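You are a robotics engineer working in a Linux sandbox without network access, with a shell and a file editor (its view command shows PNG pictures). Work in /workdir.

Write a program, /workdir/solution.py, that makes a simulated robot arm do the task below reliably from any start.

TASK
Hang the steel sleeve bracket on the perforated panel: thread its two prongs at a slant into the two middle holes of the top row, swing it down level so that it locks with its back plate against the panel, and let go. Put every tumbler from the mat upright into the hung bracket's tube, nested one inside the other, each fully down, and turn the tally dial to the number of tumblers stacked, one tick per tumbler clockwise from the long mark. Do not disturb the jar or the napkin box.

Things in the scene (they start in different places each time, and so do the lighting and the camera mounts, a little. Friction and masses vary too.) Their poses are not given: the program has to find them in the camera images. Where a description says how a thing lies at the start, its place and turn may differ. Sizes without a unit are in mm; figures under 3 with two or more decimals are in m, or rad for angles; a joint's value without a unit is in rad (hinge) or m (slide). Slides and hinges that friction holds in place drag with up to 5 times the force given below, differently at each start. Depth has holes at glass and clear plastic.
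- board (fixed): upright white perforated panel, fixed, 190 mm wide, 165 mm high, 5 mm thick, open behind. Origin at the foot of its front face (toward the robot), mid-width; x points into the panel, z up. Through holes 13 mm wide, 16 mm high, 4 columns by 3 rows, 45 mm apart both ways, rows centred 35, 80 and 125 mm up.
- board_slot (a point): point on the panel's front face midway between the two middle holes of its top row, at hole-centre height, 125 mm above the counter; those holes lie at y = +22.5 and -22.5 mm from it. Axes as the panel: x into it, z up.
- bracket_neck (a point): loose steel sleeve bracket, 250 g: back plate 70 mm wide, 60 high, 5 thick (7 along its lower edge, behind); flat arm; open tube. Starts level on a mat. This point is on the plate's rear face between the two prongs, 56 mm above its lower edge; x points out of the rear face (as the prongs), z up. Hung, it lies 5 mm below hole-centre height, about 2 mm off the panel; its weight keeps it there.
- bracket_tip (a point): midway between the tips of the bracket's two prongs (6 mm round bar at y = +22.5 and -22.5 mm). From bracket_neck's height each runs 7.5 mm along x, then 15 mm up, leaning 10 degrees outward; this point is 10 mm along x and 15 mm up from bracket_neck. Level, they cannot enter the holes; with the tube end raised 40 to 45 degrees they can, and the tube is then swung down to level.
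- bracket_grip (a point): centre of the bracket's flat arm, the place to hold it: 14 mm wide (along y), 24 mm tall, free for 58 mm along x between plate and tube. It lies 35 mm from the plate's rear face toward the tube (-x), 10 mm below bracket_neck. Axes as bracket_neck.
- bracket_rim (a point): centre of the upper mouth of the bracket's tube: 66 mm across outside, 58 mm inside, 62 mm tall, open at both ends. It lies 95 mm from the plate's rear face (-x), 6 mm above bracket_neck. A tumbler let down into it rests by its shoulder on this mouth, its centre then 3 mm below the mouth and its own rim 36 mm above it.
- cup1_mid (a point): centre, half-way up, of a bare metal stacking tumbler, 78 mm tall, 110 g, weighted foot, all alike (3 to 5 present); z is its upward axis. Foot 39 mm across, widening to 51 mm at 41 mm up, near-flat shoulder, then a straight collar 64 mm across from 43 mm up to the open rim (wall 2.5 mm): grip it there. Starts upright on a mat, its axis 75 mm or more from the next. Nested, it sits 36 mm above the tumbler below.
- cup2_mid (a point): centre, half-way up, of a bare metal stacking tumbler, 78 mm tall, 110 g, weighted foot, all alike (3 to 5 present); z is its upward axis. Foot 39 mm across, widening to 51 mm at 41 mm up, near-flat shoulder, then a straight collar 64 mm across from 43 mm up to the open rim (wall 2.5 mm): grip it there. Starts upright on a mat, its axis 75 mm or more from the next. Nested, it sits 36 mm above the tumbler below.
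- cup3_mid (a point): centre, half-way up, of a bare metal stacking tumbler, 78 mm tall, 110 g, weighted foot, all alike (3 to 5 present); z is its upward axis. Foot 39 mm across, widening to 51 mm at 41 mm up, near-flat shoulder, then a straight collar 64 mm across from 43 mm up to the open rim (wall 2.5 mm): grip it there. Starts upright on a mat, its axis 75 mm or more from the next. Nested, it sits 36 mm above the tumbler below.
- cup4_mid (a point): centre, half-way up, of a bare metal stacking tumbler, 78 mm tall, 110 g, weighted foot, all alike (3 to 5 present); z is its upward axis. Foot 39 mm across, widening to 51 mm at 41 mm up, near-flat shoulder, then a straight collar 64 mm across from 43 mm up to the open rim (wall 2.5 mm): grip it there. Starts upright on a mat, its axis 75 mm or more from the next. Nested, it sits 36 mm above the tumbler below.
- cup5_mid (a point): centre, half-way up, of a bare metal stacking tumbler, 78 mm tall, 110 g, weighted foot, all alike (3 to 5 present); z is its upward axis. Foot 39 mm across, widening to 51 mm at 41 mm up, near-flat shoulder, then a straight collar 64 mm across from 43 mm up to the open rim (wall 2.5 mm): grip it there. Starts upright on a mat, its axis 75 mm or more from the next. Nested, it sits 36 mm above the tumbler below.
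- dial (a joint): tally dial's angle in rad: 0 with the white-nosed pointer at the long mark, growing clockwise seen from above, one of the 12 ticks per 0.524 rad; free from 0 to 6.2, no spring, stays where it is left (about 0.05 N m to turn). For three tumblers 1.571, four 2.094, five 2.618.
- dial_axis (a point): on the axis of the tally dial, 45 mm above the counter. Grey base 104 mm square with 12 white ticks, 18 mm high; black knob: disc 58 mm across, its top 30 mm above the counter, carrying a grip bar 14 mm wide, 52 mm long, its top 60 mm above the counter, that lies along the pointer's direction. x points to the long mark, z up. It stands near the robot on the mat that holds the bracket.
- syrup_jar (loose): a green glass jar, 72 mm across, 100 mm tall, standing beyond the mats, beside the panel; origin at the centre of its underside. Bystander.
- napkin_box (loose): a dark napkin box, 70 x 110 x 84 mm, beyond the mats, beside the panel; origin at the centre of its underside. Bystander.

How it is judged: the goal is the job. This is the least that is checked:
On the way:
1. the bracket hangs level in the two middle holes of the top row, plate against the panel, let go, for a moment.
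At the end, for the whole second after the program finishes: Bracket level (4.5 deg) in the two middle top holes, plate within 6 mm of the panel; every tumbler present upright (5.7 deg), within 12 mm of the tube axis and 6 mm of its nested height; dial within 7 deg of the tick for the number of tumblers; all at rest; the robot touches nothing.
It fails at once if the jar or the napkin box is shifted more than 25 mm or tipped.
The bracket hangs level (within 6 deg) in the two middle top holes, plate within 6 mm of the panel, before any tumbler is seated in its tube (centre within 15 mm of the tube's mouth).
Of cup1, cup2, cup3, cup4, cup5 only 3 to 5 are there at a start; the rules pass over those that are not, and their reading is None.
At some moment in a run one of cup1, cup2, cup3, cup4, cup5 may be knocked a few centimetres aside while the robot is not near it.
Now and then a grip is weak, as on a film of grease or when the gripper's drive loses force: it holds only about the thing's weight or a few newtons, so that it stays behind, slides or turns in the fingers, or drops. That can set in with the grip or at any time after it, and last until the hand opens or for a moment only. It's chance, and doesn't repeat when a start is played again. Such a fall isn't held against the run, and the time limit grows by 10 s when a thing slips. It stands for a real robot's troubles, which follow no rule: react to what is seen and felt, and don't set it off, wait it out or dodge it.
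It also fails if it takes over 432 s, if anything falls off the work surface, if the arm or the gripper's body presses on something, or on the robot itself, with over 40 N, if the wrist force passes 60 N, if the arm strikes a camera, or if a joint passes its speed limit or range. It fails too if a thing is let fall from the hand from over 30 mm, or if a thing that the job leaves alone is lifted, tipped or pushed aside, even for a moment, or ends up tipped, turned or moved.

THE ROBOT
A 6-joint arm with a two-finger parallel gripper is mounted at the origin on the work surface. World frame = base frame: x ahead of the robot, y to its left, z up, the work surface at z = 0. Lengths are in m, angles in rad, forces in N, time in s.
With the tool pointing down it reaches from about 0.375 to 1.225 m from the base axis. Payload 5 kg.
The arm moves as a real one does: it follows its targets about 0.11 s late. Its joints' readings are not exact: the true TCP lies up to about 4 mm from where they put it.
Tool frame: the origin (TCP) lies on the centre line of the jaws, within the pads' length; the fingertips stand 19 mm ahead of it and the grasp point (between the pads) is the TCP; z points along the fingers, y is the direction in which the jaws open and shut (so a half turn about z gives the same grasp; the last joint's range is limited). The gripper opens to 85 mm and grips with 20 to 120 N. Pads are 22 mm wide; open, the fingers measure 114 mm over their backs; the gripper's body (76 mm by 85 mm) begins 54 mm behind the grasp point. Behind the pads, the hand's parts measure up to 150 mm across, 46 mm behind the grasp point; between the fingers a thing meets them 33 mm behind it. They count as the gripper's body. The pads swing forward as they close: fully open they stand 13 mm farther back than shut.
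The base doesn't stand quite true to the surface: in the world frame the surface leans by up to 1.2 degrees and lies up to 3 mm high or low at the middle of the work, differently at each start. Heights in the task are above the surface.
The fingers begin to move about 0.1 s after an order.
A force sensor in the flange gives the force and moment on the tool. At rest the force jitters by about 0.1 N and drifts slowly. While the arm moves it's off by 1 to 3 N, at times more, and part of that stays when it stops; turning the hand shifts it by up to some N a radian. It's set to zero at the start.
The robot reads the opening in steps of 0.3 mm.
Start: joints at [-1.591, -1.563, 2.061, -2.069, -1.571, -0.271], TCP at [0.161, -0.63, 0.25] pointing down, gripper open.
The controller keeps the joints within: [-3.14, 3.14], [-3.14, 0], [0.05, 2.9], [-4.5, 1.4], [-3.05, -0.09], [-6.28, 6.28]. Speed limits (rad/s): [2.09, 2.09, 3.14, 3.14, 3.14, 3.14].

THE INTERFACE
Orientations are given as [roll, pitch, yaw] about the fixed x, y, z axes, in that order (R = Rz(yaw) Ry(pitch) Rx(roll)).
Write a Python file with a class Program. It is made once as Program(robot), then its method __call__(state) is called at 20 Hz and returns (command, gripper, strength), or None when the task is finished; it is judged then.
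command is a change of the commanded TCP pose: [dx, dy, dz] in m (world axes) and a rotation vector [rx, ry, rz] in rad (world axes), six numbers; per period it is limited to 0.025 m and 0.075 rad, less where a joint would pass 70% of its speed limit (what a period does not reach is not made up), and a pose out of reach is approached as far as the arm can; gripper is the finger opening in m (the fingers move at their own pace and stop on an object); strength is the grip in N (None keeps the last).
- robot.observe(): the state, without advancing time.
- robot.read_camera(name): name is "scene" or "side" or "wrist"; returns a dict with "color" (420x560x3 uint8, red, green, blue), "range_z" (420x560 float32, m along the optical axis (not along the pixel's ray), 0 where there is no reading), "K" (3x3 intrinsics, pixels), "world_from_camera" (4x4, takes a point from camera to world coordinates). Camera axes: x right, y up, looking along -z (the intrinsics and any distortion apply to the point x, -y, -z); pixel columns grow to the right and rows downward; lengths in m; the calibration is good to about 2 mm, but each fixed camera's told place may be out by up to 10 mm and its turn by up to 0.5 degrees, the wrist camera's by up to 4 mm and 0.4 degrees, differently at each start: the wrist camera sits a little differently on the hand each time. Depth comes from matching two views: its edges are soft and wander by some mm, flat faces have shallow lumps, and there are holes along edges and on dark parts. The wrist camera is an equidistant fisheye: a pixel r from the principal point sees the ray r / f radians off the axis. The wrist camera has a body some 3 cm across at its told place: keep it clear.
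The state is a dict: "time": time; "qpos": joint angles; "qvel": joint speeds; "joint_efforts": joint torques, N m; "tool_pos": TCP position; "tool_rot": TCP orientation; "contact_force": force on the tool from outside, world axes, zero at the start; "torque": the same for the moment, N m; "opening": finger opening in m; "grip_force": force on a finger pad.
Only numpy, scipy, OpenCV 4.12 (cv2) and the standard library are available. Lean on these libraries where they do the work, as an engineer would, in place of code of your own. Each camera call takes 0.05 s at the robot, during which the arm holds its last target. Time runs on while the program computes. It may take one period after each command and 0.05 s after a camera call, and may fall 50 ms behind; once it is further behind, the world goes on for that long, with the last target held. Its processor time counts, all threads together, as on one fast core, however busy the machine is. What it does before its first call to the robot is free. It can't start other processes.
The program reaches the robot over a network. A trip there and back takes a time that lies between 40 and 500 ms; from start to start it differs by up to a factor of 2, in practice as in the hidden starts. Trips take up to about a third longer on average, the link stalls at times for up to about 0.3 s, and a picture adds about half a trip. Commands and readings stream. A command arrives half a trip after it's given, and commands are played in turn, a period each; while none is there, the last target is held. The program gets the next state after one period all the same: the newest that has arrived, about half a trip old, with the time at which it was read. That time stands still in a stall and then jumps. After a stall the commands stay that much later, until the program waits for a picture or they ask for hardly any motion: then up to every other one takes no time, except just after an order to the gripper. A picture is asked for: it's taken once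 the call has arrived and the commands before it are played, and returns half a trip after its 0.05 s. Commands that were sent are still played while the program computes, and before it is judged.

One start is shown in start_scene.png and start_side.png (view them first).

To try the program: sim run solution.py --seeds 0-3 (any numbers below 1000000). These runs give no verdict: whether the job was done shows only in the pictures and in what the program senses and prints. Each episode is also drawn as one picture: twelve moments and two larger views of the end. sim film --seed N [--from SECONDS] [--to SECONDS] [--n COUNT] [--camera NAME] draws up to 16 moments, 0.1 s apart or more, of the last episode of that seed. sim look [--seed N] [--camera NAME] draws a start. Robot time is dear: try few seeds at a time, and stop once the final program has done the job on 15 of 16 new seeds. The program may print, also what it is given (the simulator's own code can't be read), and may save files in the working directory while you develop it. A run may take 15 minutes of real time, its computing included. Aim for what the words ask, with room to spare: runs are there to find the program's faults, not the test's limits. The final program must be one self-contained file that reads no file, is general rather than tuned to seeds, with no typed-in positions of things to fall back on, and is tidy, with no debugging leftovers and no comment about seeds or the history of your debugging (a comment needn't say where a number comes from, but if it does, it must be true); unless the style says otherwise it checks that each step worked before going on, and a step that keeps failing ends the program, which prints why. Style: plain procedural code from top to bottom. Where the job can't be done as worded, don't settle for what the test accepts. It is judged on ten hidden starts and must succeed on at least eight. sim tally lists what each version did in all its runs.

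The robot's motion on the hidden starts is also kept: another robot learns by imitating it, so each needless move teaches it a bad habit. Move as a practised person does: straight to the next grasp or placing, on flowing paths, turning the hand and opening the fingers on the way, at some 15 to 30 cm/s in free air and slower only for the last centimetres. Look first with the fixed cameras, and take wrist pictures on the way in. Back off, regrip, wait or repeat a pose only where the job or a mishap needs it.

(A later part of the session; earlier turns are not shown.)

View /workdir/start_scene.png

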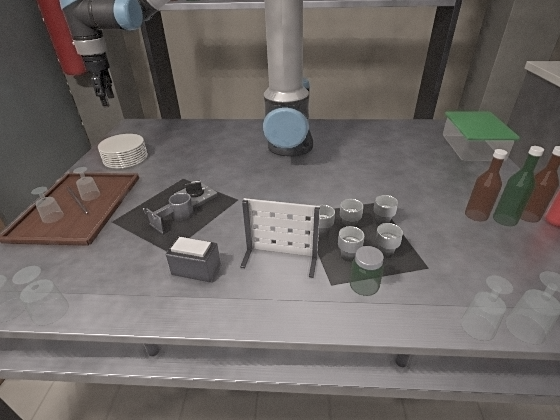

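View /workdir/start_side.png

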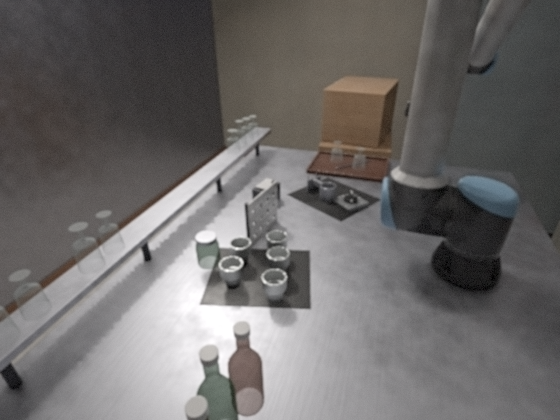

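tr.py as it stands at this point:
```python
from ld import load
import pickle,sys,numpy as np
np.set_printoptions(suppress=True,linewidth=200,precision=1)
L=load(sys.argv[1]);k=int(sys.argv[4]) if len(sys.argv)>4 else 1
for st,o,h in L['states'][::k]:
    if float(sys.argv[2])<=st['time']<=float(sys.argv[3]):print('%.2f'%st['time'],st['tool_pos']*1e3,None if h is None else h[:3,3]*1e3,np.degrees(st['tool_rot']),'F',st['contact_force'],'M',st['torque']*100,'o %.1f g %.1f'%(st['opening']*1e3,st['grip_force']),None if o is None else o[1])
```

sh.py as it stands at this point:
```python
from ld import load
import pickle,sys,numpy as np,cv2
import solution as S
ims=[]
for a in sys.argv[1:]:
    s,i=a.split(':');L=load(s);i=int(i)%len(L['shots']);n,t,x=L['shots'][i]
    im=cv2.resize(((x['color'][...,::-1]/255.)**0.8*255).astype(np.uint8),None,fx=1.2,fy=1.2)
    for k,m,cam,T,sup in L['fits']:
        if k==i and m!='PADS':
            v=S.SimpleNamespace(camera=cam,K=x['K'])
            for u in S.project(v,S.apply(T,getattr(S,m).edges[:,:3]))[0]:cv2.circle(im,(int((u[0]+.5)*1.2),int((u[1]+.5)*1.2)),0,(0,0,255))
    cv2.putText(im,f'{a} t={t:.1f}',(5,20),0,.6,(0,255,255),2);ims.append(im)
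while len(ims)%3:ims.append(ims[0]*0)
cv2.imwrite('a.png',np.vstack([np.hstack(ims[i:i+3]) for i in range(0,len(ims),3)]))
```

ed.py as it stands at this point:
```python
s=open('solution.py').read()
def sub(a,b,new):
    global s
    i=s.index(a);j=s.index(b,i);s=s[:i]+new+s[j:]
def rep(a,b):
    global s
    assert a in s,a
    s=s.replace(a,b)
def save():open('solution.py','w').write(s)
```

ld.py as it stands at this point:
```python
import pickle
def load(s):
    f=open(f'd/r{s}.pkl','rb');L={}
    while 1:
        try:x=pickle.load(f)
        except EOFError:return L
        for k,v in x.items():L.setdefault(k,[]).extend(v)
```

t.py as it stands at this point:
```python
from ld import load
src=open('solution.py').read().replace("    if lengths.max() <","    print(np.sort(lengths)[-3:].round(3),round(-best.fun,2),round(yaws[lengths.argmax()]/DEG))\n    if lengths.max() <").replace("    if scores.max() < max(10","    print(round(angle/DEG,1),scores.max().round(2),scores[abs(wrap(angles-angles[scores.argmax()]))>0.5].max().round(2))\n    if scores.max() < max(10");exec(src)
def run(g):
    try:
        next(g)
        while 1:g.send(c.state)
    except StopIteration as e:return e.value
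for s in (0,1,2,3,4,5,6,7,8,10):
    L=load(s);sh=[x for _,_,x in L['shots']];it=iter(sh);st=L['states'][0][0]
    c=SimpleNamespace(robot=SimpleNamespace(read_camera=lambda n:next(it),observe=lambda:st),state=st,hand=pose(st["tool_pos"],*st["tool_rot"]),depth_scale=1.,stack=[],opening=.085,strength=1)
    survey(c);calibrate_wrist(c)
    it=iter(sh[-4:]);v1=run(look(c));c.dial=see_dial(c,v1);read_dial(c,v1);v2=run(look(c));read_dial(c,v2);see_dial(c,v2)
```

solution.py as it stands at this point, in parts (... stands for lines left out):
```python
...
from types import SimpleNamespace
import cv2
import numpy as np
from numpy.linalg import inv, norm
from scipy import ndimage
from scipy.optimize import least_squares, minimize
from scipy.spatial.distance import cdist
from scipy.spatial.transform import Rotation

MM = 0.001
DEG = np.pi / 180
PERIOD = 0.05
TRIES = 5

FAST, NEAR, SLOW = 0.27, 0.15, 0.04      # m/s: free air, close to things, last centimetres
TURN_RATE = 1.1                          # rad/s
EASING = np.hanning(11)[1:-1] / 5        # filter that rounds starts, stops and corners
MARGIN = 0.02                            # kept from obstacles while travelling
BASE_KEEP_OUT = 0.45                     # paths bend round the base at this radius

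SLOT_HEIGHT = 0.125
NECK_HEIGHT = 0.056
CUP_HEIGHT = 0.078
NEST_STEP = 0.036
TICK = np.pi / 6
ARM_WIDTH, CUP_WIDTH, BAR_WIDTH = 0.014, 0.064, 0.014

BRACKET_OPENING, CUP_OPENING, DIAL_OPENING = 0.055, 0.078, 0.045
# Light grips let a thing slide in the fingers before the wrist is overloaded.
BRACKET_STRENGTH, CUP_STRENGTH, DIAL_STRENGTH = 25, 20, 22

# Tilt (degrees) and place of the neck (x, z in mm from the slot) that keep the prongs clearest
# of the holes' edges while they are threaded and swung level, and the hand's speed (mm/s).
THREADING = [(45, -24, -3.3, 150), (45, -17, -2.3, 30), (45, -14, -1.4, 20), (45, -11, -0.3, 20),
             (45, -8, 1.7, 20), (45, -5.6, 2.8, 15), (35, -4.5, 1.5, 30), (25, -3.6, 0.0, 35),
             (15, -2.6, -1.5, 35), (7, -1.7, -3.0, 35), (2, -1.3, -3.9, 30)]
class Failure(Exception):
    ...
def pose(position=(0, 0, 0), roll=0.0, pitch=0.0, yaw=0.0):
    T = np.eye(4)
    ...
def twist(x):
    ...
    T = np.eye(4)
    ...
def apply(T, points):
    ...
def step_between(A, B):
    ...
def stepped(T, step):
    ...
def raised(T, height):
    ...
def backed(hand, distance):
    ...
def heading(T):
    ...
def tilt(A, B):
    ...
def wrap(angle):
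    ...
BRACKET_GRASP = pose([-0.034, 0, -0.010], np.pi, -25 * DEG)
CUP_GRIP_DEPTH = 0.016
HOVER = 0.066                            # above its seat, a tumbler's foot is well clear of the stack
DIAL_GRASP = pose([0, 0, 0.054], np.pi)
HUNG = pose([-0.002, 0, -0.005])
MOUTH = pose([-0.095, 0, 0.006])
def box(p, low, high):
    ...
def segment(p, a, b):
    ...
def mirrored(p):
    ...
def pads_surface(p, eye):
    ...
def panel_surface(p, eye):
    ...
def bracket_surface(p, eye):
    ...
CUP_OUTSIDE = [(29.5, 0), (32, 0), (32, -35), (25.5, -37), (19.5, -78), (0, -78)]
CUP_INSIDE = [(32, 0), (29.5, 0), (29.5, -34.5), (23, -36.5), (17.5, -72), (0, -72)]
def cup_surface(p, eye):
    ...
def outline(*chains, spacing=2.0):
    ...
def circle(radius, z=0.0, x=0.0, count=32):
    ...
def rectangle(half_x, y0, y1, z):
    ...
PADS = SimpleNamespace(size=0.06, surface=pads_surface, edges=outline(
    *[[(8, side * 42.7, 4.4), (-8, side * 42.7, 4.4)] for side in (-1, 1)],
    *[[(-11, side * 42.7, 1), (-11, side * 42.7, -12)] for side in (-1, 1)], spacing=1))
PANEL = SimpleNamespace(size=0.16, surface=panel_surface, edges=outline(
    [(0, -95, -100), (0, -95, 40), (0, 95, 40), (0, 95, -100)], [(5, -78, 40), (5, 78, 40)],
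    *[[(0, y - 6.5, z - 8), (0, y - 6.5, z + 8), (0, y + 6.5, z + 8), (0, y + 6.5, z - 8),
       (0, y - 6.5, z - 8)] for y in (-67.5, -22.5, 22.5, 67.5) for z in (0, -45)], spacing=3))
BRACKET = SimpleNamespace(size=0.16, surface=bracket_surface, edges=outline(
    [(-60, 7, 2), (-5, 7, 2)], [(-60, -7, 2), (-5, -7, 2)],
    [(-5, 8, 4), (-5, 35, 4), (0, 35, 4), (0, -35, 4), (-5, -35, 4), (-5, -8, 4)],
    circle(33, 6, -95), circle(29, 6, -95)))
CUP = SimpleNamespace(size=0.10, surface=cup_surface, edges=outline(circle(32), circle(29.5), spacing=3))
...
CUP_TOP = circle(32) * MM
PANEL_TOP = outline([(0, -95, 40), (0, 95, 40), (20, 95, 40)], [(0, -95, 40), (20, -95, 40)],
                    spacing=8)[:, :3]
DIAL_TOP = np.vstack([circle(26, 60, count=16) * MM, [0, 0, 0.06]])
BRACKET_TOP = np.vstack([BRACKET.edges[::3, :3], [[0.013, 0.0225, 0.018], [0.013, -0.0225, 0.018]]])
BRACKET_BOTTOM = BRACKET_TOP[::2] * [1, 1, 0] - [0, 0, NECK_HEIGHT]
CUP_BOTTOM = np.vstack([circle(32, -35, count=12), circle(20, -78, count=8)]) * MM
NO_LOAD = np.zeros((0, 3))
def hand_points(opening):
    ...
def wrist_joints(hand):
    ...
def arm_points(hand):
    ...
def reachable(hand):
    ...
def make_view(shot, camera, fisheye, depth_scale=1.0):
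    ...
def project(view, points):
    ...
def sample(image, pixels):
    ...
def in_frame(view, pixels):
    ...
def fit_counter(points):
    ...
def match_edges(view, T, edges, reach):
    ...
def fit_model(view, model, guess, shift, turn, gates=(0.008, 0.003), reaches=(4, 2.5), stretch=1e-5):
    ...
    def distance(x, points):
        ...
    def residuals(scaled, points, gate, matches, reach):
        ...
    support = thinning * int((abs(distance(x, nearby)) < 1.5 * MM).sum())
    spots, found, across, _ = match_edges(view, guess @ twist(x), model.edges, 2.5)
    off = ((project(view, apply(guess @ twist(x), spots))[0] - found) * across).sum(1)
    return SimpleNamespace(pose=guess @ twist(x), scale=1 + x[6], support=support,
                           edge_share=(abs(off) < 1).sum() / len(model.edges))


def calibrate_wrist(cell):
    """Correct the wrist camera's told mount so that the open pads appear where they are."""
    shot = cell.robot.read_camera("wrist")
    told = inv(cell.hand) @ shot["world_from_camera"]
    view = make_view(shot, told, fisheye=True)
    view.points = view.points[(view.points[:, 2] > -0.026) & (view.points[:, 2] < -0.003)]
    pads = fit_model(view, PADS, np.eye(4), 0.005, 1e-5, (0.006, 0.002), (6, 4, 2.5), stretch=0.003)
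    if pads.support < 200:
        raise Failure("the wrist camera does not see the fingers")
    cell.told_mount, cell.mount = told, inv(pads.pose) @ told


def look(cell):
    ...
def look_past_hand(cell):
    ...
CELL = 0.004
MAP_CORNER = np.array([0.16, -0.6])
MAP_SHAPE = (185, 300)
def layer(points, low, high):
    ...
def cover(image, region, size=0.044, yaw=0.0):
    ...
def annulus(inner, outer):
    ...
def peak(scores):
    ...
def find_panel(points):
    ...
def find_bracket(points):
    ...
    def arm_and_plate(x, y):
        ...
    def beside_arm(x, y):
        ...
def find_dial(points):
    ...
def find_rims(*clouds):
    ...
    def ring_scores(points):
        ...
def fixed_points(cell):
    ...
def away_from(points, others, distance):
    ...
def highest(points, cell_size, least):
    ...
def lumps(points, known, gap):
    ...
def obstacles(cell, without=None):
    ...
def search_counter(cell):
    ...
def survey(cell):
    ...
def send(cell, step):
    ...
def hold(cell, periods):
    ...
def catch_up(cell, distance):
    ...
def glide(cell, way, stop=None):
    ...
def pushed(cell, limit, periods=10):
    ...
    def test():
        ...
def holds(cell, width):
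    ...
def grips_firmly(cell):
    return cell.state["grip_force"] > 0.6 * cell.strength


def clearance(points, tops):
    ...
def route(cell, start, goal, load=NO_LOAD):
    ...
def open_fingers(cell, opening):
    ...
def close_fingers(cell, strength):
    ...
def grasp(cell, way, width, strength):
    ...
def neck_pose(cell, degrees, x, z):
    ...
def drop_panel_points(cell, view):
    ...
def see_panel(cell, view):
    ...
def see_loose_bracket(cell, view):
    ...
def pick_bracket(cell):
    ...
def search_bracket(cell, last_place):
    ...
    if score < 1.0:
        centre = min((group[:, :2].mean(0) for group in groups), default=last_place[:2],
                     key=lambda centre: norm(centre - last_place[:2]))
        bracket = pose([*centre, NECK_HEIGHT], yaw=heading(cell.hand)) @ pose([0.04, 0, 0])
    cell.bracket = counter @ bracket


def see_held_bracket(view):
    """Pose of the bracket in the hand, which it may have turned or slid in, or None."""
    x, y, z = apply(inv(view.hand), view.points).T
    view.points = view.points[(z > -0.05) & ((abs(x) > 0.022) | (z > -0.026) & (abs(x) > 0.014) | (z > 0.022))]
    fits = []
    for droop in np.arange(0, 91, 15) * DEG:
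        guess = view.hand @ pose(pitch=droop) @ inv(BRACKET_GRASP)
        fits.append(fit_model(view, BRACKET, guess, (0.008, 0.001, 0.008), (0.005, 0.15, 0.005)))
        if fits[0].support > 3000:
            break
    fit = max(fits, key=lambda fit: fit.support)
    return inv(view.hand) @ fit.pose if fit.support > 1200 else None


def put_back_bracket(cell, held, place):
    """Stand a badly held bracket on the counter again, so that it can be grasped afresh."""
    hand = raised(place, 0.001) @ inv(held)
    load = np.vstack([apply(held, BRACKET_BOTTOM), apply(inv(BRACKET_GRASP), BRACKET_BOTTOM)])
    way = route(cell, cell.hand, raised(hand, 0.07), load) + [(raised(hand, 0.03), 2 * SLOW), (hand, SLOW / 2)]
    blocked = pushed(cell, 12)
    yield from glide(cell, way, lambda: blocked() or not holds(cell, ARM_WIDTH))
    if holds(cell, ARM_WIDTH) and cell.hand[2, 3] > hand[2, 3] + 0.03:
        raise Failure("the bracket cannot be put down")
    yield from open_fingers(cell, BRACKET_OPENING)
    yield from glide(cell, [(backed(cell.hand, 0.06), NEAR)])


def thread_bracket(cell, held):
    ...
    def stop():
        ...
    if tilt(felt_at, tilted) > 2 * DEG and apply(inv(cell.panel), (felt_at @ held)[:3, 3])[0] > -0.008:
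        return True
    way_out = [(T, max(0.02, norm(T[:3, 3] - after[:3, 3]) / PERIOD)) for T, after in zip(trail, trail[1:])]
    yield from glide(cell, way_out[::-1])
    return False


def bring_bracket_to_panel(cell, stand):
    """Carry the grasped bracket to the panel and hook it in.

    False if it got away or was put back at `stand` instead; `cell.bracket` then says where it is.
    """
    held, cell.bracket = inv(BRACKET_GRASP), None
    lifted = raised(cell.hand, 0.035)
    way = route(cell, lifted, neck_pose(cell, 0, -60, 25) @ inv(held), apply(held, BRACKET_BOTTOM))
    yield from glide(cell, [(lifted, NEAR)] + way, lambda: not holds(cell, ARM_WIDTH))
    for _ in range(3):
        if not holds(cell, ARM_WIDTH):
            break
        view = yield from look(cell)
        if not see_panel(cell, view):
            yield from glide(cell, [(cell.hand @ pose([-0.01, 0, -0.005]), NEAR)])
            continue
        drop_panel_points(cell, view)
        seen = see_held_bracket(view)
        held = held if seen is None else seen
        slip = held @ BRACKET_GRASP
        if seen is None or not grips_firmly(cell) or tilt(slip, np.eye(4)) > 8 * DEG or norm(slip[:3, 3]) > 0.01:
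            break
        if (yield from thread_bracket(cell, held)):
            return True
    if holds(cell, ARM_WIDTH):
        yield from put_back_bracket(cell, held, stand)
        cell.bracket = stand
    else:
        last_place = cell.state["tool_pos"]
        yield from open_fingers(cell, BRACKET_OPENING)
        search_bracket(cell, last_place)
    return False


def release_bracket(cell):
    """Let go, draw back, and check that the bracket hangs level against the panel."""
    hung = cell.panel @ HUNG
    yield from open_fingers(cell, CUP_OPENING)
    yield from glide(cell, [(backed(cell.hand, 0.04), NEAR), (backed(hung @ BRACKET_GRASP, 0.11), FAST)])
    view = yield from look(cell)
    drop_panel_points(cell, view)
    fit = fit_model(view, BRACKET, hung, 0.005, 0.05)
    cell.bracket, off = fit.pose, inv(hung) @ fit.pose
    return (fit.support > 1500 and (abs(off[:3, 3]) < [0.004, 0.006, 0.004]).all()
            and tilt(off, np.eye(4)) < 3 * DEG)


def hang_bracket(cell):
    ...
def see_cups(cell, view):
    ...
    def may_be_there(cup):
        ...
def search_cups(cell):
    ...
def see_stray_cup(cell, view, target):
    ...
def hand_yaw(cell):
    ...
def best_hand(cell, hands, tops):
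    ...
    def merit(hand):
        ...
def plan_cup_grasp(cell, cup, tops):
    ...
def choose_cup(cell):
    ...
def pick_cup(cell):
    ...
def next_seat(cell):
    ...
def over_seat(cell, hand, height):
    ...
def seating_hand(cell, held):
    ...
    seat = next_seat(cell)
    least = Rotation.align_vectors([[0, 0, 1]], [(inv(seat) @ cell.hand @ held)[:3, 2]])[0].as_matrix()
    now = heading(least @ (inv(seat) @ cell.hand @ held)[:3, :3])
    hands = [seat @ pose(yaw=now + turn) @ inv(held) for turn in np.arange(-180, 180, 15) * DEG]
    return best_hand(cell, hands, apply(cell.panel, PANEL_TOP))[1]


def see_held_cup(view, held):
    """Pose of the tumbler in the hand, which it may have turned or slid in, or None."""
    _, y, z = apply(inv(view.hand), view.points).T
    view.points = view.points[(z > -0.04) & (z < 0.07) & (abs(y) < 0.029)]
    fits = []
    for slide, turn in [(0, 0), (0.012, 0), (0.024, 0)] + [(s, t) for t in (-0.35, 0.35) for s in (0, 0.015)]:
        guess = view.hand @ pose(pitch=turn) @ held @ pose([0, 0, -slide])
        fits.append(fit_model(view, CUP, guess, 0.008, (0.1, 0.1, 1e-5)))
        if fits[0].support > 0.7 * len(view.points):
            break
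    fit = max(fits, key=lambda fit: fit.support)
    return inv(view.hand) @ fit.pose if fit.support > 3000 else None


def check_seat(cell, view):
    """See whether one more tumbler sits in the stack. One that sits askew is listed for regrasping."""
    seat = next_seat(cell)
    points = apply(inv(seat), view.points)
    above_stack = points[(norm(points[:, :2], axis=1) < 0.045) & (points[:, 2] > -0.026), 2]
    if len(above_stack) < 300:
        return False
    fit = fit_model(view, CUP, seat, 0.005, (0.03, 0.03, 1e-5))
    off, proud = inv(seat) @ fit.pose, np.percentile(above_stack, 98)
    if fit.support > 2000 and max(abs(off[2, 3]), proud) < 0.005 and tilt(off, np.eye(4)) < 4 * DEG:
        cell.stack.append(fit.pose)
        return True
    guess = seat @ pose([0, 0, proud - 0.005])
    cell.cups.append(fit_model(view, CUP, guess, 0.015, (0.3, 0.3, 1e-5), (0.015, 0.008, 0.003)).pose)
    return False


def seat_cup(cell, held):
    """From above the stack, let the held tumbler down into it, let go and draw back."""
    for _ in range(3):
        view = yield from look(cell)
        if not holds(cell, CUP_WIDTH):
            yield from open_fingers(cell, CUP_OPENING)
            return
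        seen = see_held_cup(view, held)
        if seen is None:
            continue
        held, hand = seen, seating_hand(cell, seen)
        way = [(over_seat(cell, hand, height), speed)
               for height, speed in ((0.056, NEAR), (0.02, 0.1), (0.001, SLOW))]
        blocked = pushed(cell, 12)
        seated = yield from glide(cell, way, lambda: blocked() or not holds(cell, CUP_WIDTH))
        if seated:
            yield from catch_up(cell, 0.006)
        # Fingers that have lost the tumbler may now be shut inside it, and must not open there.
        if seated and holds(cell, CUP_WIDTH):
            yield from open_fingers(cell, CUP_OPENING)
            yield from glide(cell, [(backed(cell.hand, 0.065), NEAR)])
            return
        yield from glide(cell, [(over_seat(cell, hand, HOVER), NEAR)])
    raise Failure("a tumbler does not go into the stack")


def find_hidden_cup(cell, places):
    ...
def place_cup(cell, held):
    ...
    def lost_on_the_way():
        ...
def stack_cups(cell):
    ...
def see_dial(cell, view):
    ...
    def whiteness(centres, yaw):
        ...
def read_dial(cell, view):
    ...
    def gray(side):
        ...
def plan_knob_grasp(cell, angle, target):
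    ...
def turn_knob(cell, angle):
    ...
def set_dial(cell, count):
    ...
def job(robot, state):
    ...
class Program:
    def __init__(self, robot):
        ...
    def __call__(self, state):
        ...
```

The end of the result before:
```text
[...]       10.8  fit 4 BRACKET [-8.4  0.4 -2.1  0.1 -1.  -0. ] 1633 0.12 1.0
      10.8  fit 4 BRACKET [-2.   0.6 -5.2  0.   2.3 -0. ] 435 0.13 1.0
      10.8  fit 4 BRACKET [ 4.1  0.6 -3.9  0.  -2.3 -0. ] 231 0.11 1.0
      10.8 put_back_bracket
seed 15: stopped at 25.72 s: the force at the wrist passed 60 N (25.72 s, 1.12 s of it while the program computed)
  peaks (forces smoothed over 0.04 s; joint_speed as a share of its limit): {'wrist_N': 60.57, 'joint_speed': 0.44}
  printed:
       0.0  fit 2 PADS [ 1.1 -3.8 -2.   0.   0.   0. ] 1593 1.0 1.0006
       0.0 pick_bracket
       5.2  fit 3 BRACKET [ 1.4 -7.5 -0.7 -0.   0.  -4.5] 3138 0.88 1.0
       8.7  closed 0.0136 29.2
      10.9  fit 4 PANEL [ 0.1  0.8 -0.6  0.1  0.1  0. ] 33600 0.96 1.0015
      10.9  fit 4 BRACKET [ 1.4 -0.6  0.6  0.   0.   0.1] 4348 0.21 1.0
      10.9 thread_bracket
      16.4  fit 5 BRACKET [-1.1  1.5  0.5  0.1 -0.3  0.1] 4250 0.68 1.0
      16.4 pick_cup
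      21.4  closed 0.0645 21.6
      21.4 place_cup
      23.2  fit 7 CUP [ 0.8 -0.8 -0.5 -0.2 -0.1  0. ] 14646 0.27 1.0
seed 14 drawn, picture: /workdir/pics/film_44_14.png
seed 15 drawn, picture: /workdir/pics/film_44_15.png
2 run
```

```bash
cd /workdir; python3 tr.py 14 9 16 2; echo; python3 tr.py 15 24.9 26; python3 sh.py 14:4; cp a.png b.png; sim film --seed 14 --from 10 --to 15.2 --n 12 --camera side
```

View /workdir/b.png

View /workdir/pics/film_44_14.png

```text
9.02 [ 560.4 -181.1   48.2] [ 560.3 -181.    48.1] [-179.7  -25.5   12.7] F [1.9 1.4 1.9] M [-23.8  61.8  -4. ] o 13.6 g 28.9 0.0
9.15 [ 560.4 -181.1   48.2] [ 560.3 -181.    48.9] [-179.7  -25.5   12.7] F [1.7 0.5 1.7] M [-24.   62.1  -3.5] o 13.6 g 28.9 0.0
9.24 [ 560.4 -181.1   48.2] [ 560.3 -181.    53.6] [-179.7  -25.5   12.7] F [1.7 0.9 1.7] M [-24.   62.6  -3.6] o 13.6 g 28.9 0.0
9.34 [ 560.4 -181.1   48.2] [ 560.4 -180.4   63.7] [-179.7  -25.5   12.7] F [2.1 1.1 2. ] M [-23.4  62.4  -3.7] o 13.6 g 28.9 0.0
9.43 [ 560.4 -181.1   48.2] [ 561.1 -175.    76.1] [-179.7  -25.5   12.7] F [1.5 0.5 1.9] M [-25.5  64.1  -3.4] o 13.6 g 29.0 0.0
9.53 [ 560.4 -181.1   48.2] [ 563.  -160.4   86.1] [-179.7  -25.5   12.7] F [2.3 0.5 1.3] M [-28.7  62.7  -4.1] o 13.9 g 17.7 0.0
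9.61 [ 560.4 -181.1   48.2] [ 565.9 -137.4   93.4] [-179.7  -25.5   12.7] F [1.7 0.7 1.2] M [-28.7  63.1  -3.7] o 13.9 g 16.3 0.0
9.71 [ 560.4 -181.1   48.3] [ 569.3 -111.6   99.7] [-179.7  -25.5   12.7] F [1.4 0.5 0.1] M [-35.3  87.9  -5.9] o 13.9 g 16.1 0.0
9.81 [ 560.2 -181.    49.3] [572.6 -85.5 105.9] [-179.6  -25.4   12.7] F [ 1.5  0.6 -2. ] M [-32.2 101.6  -4.5] o 13.9 g 15.4 0.0
9.81 [ 560.2 -181.    49.3] [576.  -59.4 112.1] [-179.6  -25.4   12.7] F [ 1.5  0.6 -2. ] M [-32.2 101.6  -4.5] o 13.9 g 15.4 0.0
9.91 [ 560.1 -180.9   54.1] [579.3 -33.4 118.3] [-179.6  -25.4   12.7] F [ 0.2  0.6 -3. ] M [-37.9  99.6  -5.8] o 13.9 g 12.8 0.0
10.13 [ 561.7 -171.1   77.9] [582.7  -7.3 124.6] [-179.7  -25.4   12.1] F [ 1.5 -2.1 -2.2] M [-48.2 115.1 -13.3] o 13.3 g 32.2 0.0
10.20 [ 563.1 -161.1   84.5] [586.   18.2 130.6] [-179.7  -25.5   11.5] F [ 0.8  0.2 -3.6] M [-47.4 113.9 -13.9] o 13.3 g 32.2 0.0
10.28 [ 565.1 -145.6   90.5] [588.7  39.3 135.7] [-179.8  -25.4   10.5] F [ 1.1  1.  -2. ] M [-34.3 115.3  -8.9] o 13.3 g 32.2 0.0
10.38 [ 568.2 -121.1   97.1] [590.2  51.1 138.5] [-179.8  -25.4    9.1] F [ 0.5  0.4 -2.5] M [-21.9 116.6  -5.7] o 13.3 g 32.2 0.0
10.51 [572.6 -86.6 105.4] [590.7  54.5 139.3] [-179.9  -25.4    7. ] F [ 1.  -0.6 -1.4] M [-13.6 119.   -2.9] o 13.3 g 32.2 0.0
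10.66 [576.7 -53.9 113.1] [590.7  54.7 139.4] [180.  -25.5   5. ] F [ 1.9 -0.9 -3. ] M [-25.4 121.2 -11.3] o 13.3 g 32.2 0.0
10.76 [579.8 -29.8 118.9] [590.6  54.5 139.3] [179.9 -25.5   3.5] F [ 2.4  1.2 -3.9] M [-10.  119.3  -5. ] o 13.3 g 32.2 0.0
12.27 [590.5  54.8 139.1] [590.1  50.4 138.9] [179.7 -25.6  -1.6] F [ 1.6  0.  -2.5] M [  4.1 119.7  -3.6] o 13.3 g 32.2 0.0
12.40 [590.5  54.8 139.1] [588.4  37.1 137.6] [179.7 -25.6  -1.6] F [ 1.2 -0.2 -2.5] M [  4.6 120.5  -3.7] o 13.3 g 32.2 0.0
12.50 [590.5  54.8 139.1] [585.4  14.5 135.3] [179.7 -25.6  -1.6] F [ 1.6 -0.4 -2.7] M [  4.6 119.   -3.4] o 13.3 g 32.2 0.0
12.59 [590.5  54.8 139.1] [581.9 -11.9 132.7] [179.7 -25.6  -1.6] F [ 1.6  0.  -2.6] M [  4.9 119.9  -3.5] o 13.3 g 32.2 0.0
12.69 [590.5  54.8 139.1] [578.4 -38.5 130. ] [179.7 -25.6  -1.6] F [ 1.3 -0.6 -2.4] M [  4.7 119.5  -3.4] o 13.3 g 32.2 0.0
12.79 [590.4  54.6 139.1] [574.9 -65.1 127.4] [179.7 -25.6  -1.6] F [ 1.3  0.4 -2.5] M [ 10.5 119.7  -1.2] o 13.3 g 32.2 0.0
12.89 [590.1  52.5 138.8] [571.4 -91.8 124.7] [179.6 -25.3  -1.4] F [ 1.9  2.  -2.3] M [ 21.2 118.6   3.6] o 13.3 g 32.2 0.0
12.95 [589.6  49.  138.4] [ 567.9 -118.4  122.1] [179.6 -24.8  -1.2] F [ 0.7  2.4 -1.2] M [ 29.6 117.1   7.4] o 13.3 g 32.2 0.0
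13.03 [588.2  38.8 137.2] [ 564.5 -144.5  119.3] [179.4 -23.5  -0.5] F [ 0.3  3.2 -2.9] M [ 29.4 111.5   6.7] o 13.3 g 32.2 0.0
13.13 [586.4  21.8 135.8] [ 561.6 -166.   115.6] [179.2 -21.3   0.6] F [ 2.6 -1.8 -2.3] M [-41.7  96.  -20.8] o 13.3 g 32.2 0.0
13.28 [584.1   7.  134.1] [ 560.1 -178.   110. ] [179.1 -19.3   1.5] F [ 1.1  3.3 -2.9] M [38.6 97.5  8.7] o 13.3 g 32.2 0.0
13.42 [580.1 -26.5 130.7] [ 559.6 -181.4  102.7] [178.9 -15.    3.6] F [ 0.5 -0.1 -3. ] M [ 3.6 71.1 -2.4] o 13.3 g 32.2 0.0
13.52 [576.7 -52.9 128.2] [ 559.6 -181.6   94.7] [178.9 -11.6   5.2] F [ 0.5 -0.2 -0.8] M [ 0.7 54.6 -2.9] o 13.3 g 32.2 0.0
13.60 [573.8 -75.1 126. ] [ 559.6 -181.6   86.9] [179.   -8.7   6.5] F [ 2.8  0.4 -1.7] M [ 0.6 42.  -3.8] o 13.3 g 32.2 0.0
13.70 [ 570.3 -101.7  123.4] [ 559.6 -181.6   80. ] [179.1  -5.2   8.1] F [ 1.1 -0.5 -3.2] M [-0.7 25.4 -4.1] o 13.3 g 32.2 0.0
13.81 [ 566.6 -130.3  120.5] [ 559.6 -181.6   75.3] [179.4  -1.5   9.7] F [ 2.2 -0.1 -3.4] M [-6.4  5.8 -2.8] o 13.3 g 32.2 0.0
13.91 [ 563.5 -154.1  117.4] [ 559.6 -181.6   72.5] [179.8   1.5  11.2] F [ 3.4 -0.9 -2.1] M [-18.8  -8.8  -1.2] o 13.3 g 32.2 0.0
14.01 [ 561.3 -170.9  112.9] [ 559.6 -181.6   70.5] [-180.     3.7   12.2] F [ 2.  -0.3 -2. ] M [-24.2 -18.9  -0.6] o 13.3 g 32.2 0.0
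14.11 [ 560.2 -179.   106.5] [ 559.6 -181.6   68.5] [-179.8    4.7   12.7] F [ 1.4  0.2 -2.8] M [-12.3 -23.7  -0.5] o 13.3 g 32.2 0.0
14.20 [ 559.7 -181.1   99.5] [ 559.6 -181.6   66.5] [-179.7    5.    12.8] F [ 1.2 -0.2 -3. ] M [ -0.9 -25.3  -0.9] o 13.3 g 32.2 0.0
14.30 [ 559.5 -181.5   91.6] [ 559.6 -181.6   64.5] [-179.7    5.1   12.9] F [ 1.8  0.2 -3.2] M [  3.4 -25.6  -2. ] o 13.3 g 32.2 0.0
14.42 [ 559.4 -181.5   83. ] [ 559.6 -181.6   62.5] [-179.7    5.1   12.9] F [ 1.6  0.5 -2.7] M [  4.3 -26.3  -1.7] o 13.3 g 32.2 0.0
14.52 [ 559.4 -181.5   77.4] [ 559.6 -181.6   60.5] [-179.7    5.1   12.9] F [ 0.2 -0.1 -3.1] M [  4.3 -26.8  -1. ] o 13.3 g 32.2 0.0
14.57 [ 559.4 -181.5   75. ] [ 559.6 -181.6   58.5] [-179.7    5.1   12.9] F [ 0.3 -0.1 -3.6] M [  5.3 -26.4  -1. ] o 13.3 g 32.2 0.0
14.68 [ 559.4 -181.5   72.2] [ 559.6 -181.6   56.5] [-179.7    5.1   12.9] F [ 0.9 -0.  -2.4] M [  5.5 -26.2  -2.2] o 13.3 g 32.2 0.0
14.76 [ 559.4 -181.5   70.4] [ 559.6 -181.6   54.5] [-179.7    5.1   12.9] F [ 0.8 -0.1 -2.1] M [  4.5 -25.5  -2.2] o 13.3 g 32.2 0.0

24.90 [435.8  79.7 189.1] [435.3  81.2 144.1] [-178.8    1.3  -38. ] F [-1.5  0.4 -0.3] M [-7.  -7.3  0.2] o 64.5 g 22.5 0.0
24.94 [435.6  79.9 184.5] [435.3  81.2 142.1] [-178.8    1.3  -38. ] F [-2.6 -0.5 -0.8] M [-8.2 -7.8 -0.3] o 64.5 g 22.5 0.0
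24.94 [435.6  79.9 184.5] [435.3  81.3 140.1] [-178.8    1.3  -38. ] F [-2.6 -0.5 -0.8] M [-8.2 -7.8 -0.3] o 64.5 g 22.5 0.0
24.98 [435.5  80.1 180.5] [435.3  81.3 138.2] [-178.8    1.3  -38. ] F [-2.1  0.7 -0.7] M [-7.  -6.6 -0.6] o 64.5 g 22.5 0.0
25.03 [435.5  80.2 175.8] [435.3  81.4 136.5] [-178.8    1.4  -38. ] F [-1.6  0.6  0.1] M [-8.3 -7.2  0.4] o 64.5 g 22.5 0.0
25.08 [435.4  80.4 171. ] [435.3  81.4 135.1] [-178.8    1.4  -38. ] F [-2.6 -0.1 -1.6] M [-8.  -7.3  0.5] o 64.5 g 22.5 0.0
25.20 [435.3  80.7 160.2] [435.3  81.5 134.1] [-178.8    1.4  -38. ] F [-1.6  0.5 -0.1] M [-7.5 -7.2  0.6] o 64.5 g 22.5 0.0
25.26 [435.2  80.9 155.6] [435.3  81.5 133.4] [-178.8    1.4  -38. ] F [-2.   0.8 -1.4] M [-9.3 -8.6  0.6] o 64.5 g 22.5 0.0
25.31 [435.2  81.  152.7] [435.3  81.5 133.1] [-178.8    1.4  -38. ] F [-2.8  0.  -1. ] M [-7.4 -6.5 -0.1] o 64.5 g 22.5 0.0
25.36 [435.2  81.  150.2] [435.3  81.5 133. ] [-178.8    1.4  -38. ] F [-2.9  0.1 -0.5] M [-7.4 -7.9 -0.5] o 64.5 g 22.5 0.0
25.40 [435.2  81.1 148.3] [435.3  81.5 133. ] [-178.8    1.4  -38. ] F [-2.4 -0.1 -0. ] M [-8.1 -7.  -0.6] o 64.5 g 22.5 0.0
25.45 [435.2  81.1 146. ] [435.3  81.5 133. ] [-178.8    1.4  -38. ] F [-1.9  0.6  0.1] M [-6.5 -7.4  0.1] o 64.5 g 22.5 0.0
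25.50 [435.2  81.2 143.9] [435.3  81.5 133. ] [-178.8    1.4  -38. ] F [-5.7  0.7  8.1] M [ 6.7 73.5  1.4] o 64.5 g 23.1 0.0
picture: /workdir/pics/part_5_14.png
```

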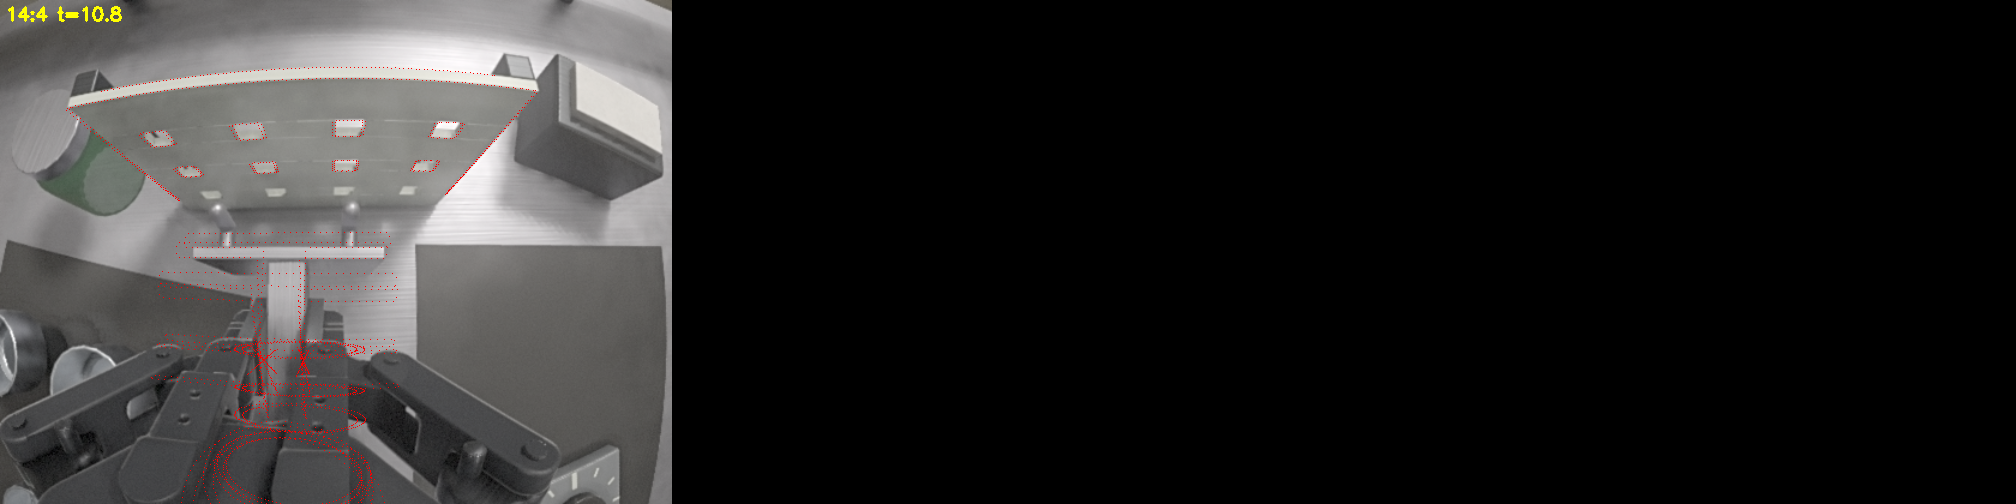

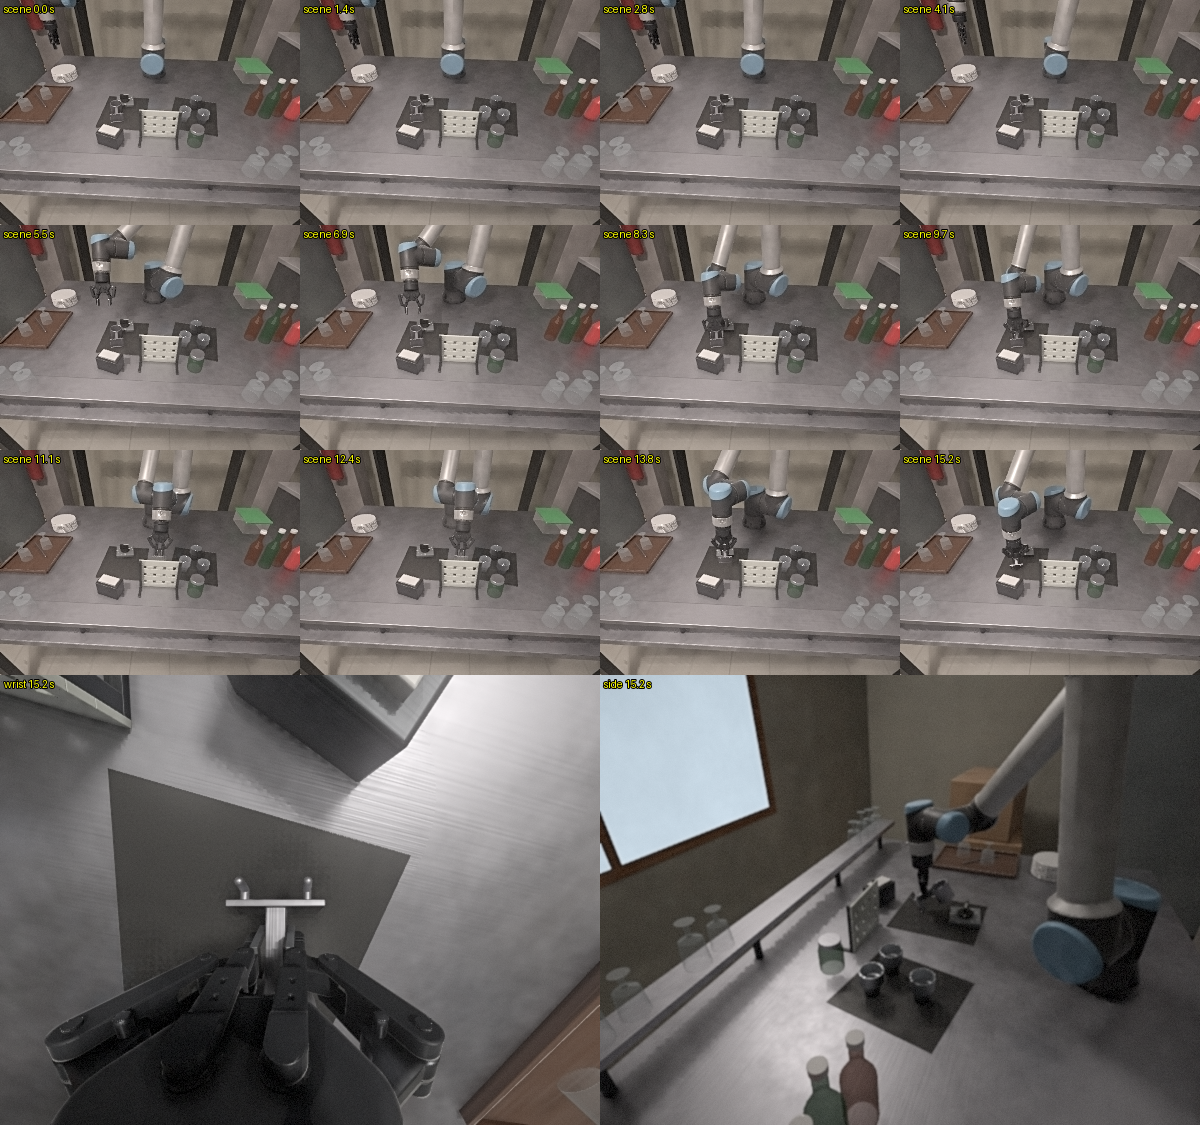

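```bash
cd /workdir; cp d/r14.pkl d/r14slip.pkl; python3 - <<'E'
from ed import *
rep("# Light grips let a thing slide in the fingers before the wrist is overloaded.\nBRACKET_STRENGTH, CUP_STRENGTH, DIAL_STRENGTH = 25, 20, 22","BRACKET_STRENGTH, CUP_STRENGTH, DIAL_STRENGTH = 45, 28, 22")
rep("> 0.6 * cell.strength","> 0.65 * cell.strength")
sub("def see_held_bracket(","def bring_bracket_to_panel(",'''def see_held(view, model, held, slides, turns):
    """Pose in the hand of a thing grasped as `held`, or None. It may have slid or turned since."""
    def explained(fit):
        return fit.support / max(len(view.points), 1)

    def fit_from(guess, gates, reaches):
        across_jaws = abs(inv(view.hand @ inv(held) @ inv(view.hand) @ guess)[1, :3])
        return fit_model(view, model, guess, 0.008, 0.005 + 0.15 * across_jaws, gates, reaches)

    fit = fit_from(view.hand @ held, (0.008, 0.003), (4, 2.5))
    if explained(fit) < 0.8:
        rough = [fit_from(raised(view.hand @ pose(pitch=turn * DEG) @ held, -slide * MM), (0.015, 0.006, 0.003), ())
                 for slide in slides for turn in turns]
        fit = fit_from(max(rough, key=explained).pose, (0.003,), (4, 2.5))
    return inv(view.hand) @ fit.pose if fit.support > 1000 and explained(fit) > 0.6 else None


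def see_held_bracket(view, held):
    x, y, z = apply(inv(view.hand), view.points).T
    beside_fingers = (x > 0.022) | (z > 0.022) | (abs(y) < 0.005) & (z > -0.025)
    view.points = view.points[beside_fingers & (z > -0.05) & (norm([x, y, z], axis=0) < 0.07)]
    return see_held(view, BRACKET, held, (0, 10, 20), (-10, 5, 20, 35, 50))


def put_back_bracket(cell, held, place, doubt):
    """Stand a badly held bracket on the counter again, feeling for it over the last `doubt` of height."""
    hand = place @ inv(held)
    load = np.vstack([apply(held, BRACKET_BOTTOM), apply(inv(BRACKET_GRASP), BRACKET_BOTTOM)])
    way = route(cell, cell.hand, raised(hand, 0.07), load) + [(raised(hand, doubt), 2 * SLOW)]
    if (yield from glide(cell, way, lambda: not holds(cell, ARM_WIDTH))):
        yield from catch_up(cell, MM)
        touched = pushed(cell, 6)
        yield from glide(cell, [(hand, CREEP)], lambda: touched() or not holds(cell, ARM_WIDTH))
    yield from open_fingers(cell, BRACKET_OPENING)
    yield from glide(cell, [(backed(cell.hand, 0.06), NEAR)])


def thread_bracket(cell, held):
    """Thread the prongs and swing the bracket level. False if it had to be backed out instead.

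    Resistance during the swing means that the bracket has slipped and already hangs.
    """
    way = [(neck_pose(cell, *stage) @ inv(held), speed * MM) for *stage, speed in THREADING]
    tilted, blocked, trail = way[0][0], pushed(cell, 14), [cell.hand]

    def hooked(hand):
        return tilt(hand, tilted) > 2 * DEG and (inv(cell.panel) @ hand @ held)[0, 3] > -0.008

    def stop():
        trail.append(cell.hand)
        return blocked() or not holds(cell, ARM_WIDTH) or not (grips_firmly(cell) or hooked(cell.hand))

    if (yield from glide(cell, way, stop)) or not holds(cell, ARM_WIDTH):
        return True
    if hooked(pose(cell.state["tool_pos"], *cell.state["tool_rot"])):
        return True
    way_out = [(T, max(0.02, norm(T[:3, 3] - after[:3, 3]) / PERIOD)) for T, after in zip(trail, trail[1:])]
    yield from glide(cell, way_out[::-1])
    return False


''')
rep("across_jaws = abs(inv(view.hand @ inv(held) @ inv(view.hand) @ guess)[1, :3])","jaw_axis = abs((inv(view.hand) @ guess)[1, :3])")
rep("0.15 * across_jaws","0.15 * jaw_axis")
sub("def see_held_cup(","def check_seat(",'''def see_held_cup(view, held):
    x, y, z = apply(inv(view.hand), view.points).T
    view.points = view.points[(z > -0.04) & (z < 0.055) & (abs(x) < 0.06) & (abs(y) < 0.029)]
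    return see_held(view, CUP, held, (0, 12, 24), (-25, 0, 25))


''')
import ed
i=ed.s.index('def see_held(');j=ed.s.index('def see_held_bracket(');blk=ed.s[i:j];ed.s=ed.s[:i]+ed.s[j:];rep('def calibrate_wrist(',blk+'def calibrate_wrist(')
sub("    for _ in range(3):\n        if not holds(cell, ARM_WIDTH):","def release_bracket(",'''    seen = held
    for _ in range(3):
        if not holds(cell, ARM_WIDTH):
            break
        view = yield from look(cell)
        if not see_panel(cell, view):
            continue
        drop_panel_points(cell, view)
        seen = see_held_bracket(view, held)
        if seen is None:
            break
        held, slip = seen, seen @ BRACKET_GRASP
        if not grips_firmly(cell) or tilt(slip, np.eye(4)) > 8 * DEG or norm(slip[:3, 3]) > 0.015:
            break
        if (yield from thread_bracket(cell, held)):
            return True
    if holds(cell, ARM_WIDTH):
        yield from put_back_bracket(cell, held, stand, 0.045 if seen is None else 0.012)
        cell.bracket = stand
    else:
        last_place = cell.state["tool_pos"]
        yield from open_fingers(cell, BRACKET_OPENING)
        search_bracket(cell, last_place)
    return False


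''')
rep("FAST, NEAR, SLOW = 0.27, 0.15, 0.04      # m/s: free air, close to things, last centimetres","FAST, NEAR, SLOW = 0.27, 0.15, 0.04      # m/s: free air, close to things, last centimetres\nCREEP = 0.006                            # m/s: slow enough to stop on contact despite the link's delay")
rep('''        blocked = pushed(cell, 12)
        seated = yield from glide(cell, way, lambda: blocked() or not holds(cell, CUP_WIDTH))
''','''        blocked, firm = pushed(cell, 12), grips_firmly(cell)
        seated = yield from glide(cell, way, lambda: blocked() or not holds(cell, CUP_WIDTH)
                                  or grips_firmly(cell) != firm)
''')
save()
E
cat > t.py <<'E'
from ld import load
import time
src=open('solution.py').read().replace("    return inv(view.hand) @ fit.pose if fit.support > 1000","    print(fit.support,round(explained(fit),2),end=' ')\n    return inv(view.hand) @ fit.pose if fit.support > 1000");exec(src)
np.set_printoptions(suppress=True,linewidth=200,precision=2)
def show(T):return None if T is None else np.r_[T[:3,3]*1e3,Rotation.from_matrix(T[:3,:3]).as_euler('xyz',degrees=True)].round(1)
def run(g):
    try:
        next(g)
        while 1:g.send(c.state)
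    except StopIteration as e:return e.value
for s in (0,2,3,4,5,6,7,8,10,'14slip',15):
    L=load(s);sh=[x for _,_,x in L['shots']];it=iter(sh);st=L['states'][0][0]
    c=SimpleNamespace(robot=SimpleNamespace(read_camera=lambda n:next(it),observe=lambda:st),state=st,hand=pose(st["tool_pos"],*st["tool_rot"]),depth_scale=1.,stack=[],opening=.085,strength=1)
    survey(c);calibrate_wrist(c)
    k=[f[0] for f in L['fits'] if f[1]=='PANEL'][0]
    for G in (np.eye(4),pose([0,0,-.012],pitch=-.4)):
        it=iter(sh[k:]);v=run(look(c));see_panel(c,v);drop_panel_points(c,v);t=time.time()
        h=see_held_bracket(v,G@inv(BRACKET_GRASP));print(s,'br',None if h is None else show(inv(BRACKET_GRASP@h)),round(time.time()-t,2))
    ks=[f[0] for f in L['fits'] if f[1]=='CUP' and f[4]>12000]
    for k in ks[:1]:
      for G in (np.eye(4),pose([0,0,-.015],pitch=.3)):
        it=iter(sh[k:]);v=run(look(c));t=time.time();h=see_held_cup(v,G@pose([0,0,-.016],np.pi));print('    cup',show(h),round(time.time()-t,2))
    S=[(x['grip_force'],o[2]) for x,o,_ in L['states'] if o is not None and o[1]==0 and x['grip_force']>0]
E
python3 t.py
```

```text
5491 0.98 0 br [-1.6  0.3  1.4  0.  -0.  -0.1] 0.06
5476 0.98 0 br [-1.6  0.2  1.5  0.   0.1 -0.2] 0.07
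13944 0.99     cup [  0.8  -0.2 -16.9 180.   -0.6  -0. ] 0.06
13950 1.0     cup [  0.8  -0.2 -16.8 180.   -0.5  -0. ] 0.08
5267 0.99 2 br [-0.7  0.5 -1.1 -0.  -0.2  0.1] 0.06
5259 0.99 2 br [-0.6  0.6 -1.  -0.  -0.5  0.1] 0.05
12918 0.99     cup [  -0.4    0.2  -15.8 -180.     0.2   -0. ] 0.07
12916 0.99     cup [  -0.4    0.2  -15.8 -180.     0.2   -0. ] 0.1
5488 0.98 3 br [-1.7  0.7  0.  -0.  -0.1  0. ] 0.05
5467 0.98 3 br [-1.7  0.7  0.1 -0.  -0.3  0. ] 0.07
13566 0.99     cup [   0.4    0.1  -16.6 -180.    -0.5   -0. ] 0.06
13564 0.99     cup [   0.4    0.   -16.7 -180.    -0.3   -0. ] 0.09
5080 0.99 4 br [-0.1 -0.3  0.9  0.   0.2 -0.1] 0.04
5077 0.99 4 br [-0.1 -0.3  0.9  0.   0.  -0. ] 0.06
12256 0.99     cup [   1.3    0.   -16.5 -180.    -0.6    0. ] 0.06
12264 1.0     cup [   1.1   -0.   -16.6 -180.    -0.2    0. ] 0.08
5812 0.99 5 br [-0.7  0.5 -1.7  0.   0.1  0. ] 0.06
5807 0.99 5 br [-0.7  0.5 -1.7  0.  -0.3  0. ] 0.08
12302 0.99     cup [   0.5    0.2  -16.3 -180.    -0.    -0. ] 0.07
12302 0.99     cup [   0.4    0.2  -16.3 -180.     0.1   -0. ] 0.09
5897 0.99 6 br [-0.6  0.4 -1.1 -0.  -0.3 -0.2] 0.05
5897 0.98 6 br [-0.6  0.4 -1.2 -0.  -0.5 -0.2] 0.06
14040 0.99     cup [   0.8    0.4  -16.4 -179.9    0.3    0. ] 0.07
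14028 0.99     cup [   0.8    0.4  -16.4 -179.9    0.4    0. ] 0.09
5653 0.99 7 br [-1.1 -0.6 -1.6  0.  -0.   0.1] 0.06
5649 0.99 7 br [-1.1 -0.6 -1.5  0.  -0.2  0. ] 0.06
13624 0.99     cup [   1.1   -0.1  -16.8 -180.    -0.4    0. ] 0.05
13624 0.99     cup [   1.    -0.1  -16.8 -180.    -0.3    0. ] 0.08
5396 0.99 8 br [-1.1  0.2 -0.8  0.   0.1 -0.1] 0.05
5398 0.99 8 br [-1.   0.2 -0.7  0.  -0.3 -0.1] 0.06
13220 0.99     cup [ -0.1   0.1 -16.2 180.    0.2  -0. ] 0.07
13218 0.99     cup [ -0.1   0.1 -16.3 180.    0.2  -0. ] 0.1
5209 0.99 10 br [-1.2  0.3 -0.3  0.   0.  -0.2] 0.05
5209 0.99 10 br [-1.2  0.4 -0.2  0.  -0.3 -0.2] 0.06
12692 0.99     cup [  0.6  -0.1 -16.1 180.    0.2  -0. ] 0.06
12690 0.99     cup [  0.6  -0.2 -16.1 179.9   0.3  -0. ] 0.1
4700 0.98 14slip br [-0.1  0.6  7.5  0.  -0.3 -0.1] 0.06
4697 0.98 14slip br [-0.1  0.5  7.5  0.  -0.4 -0.1] 0.85
5648 0.99 15 br [-1.4  0.7 -0.7 -0.   0.1 -0. ] 0.04
5650 0.99 15 br [-1.4  0.7 -0.6 -0.  -0.2 -0. ] 0.06
13274 0.98     cup [   1.3    0.2  -15.2 -180.     0.1    0. ] 0.07
13252 0.98     cup [   1.     0.4  -15.3 -180.     0.6   -0. ] 0.1
```

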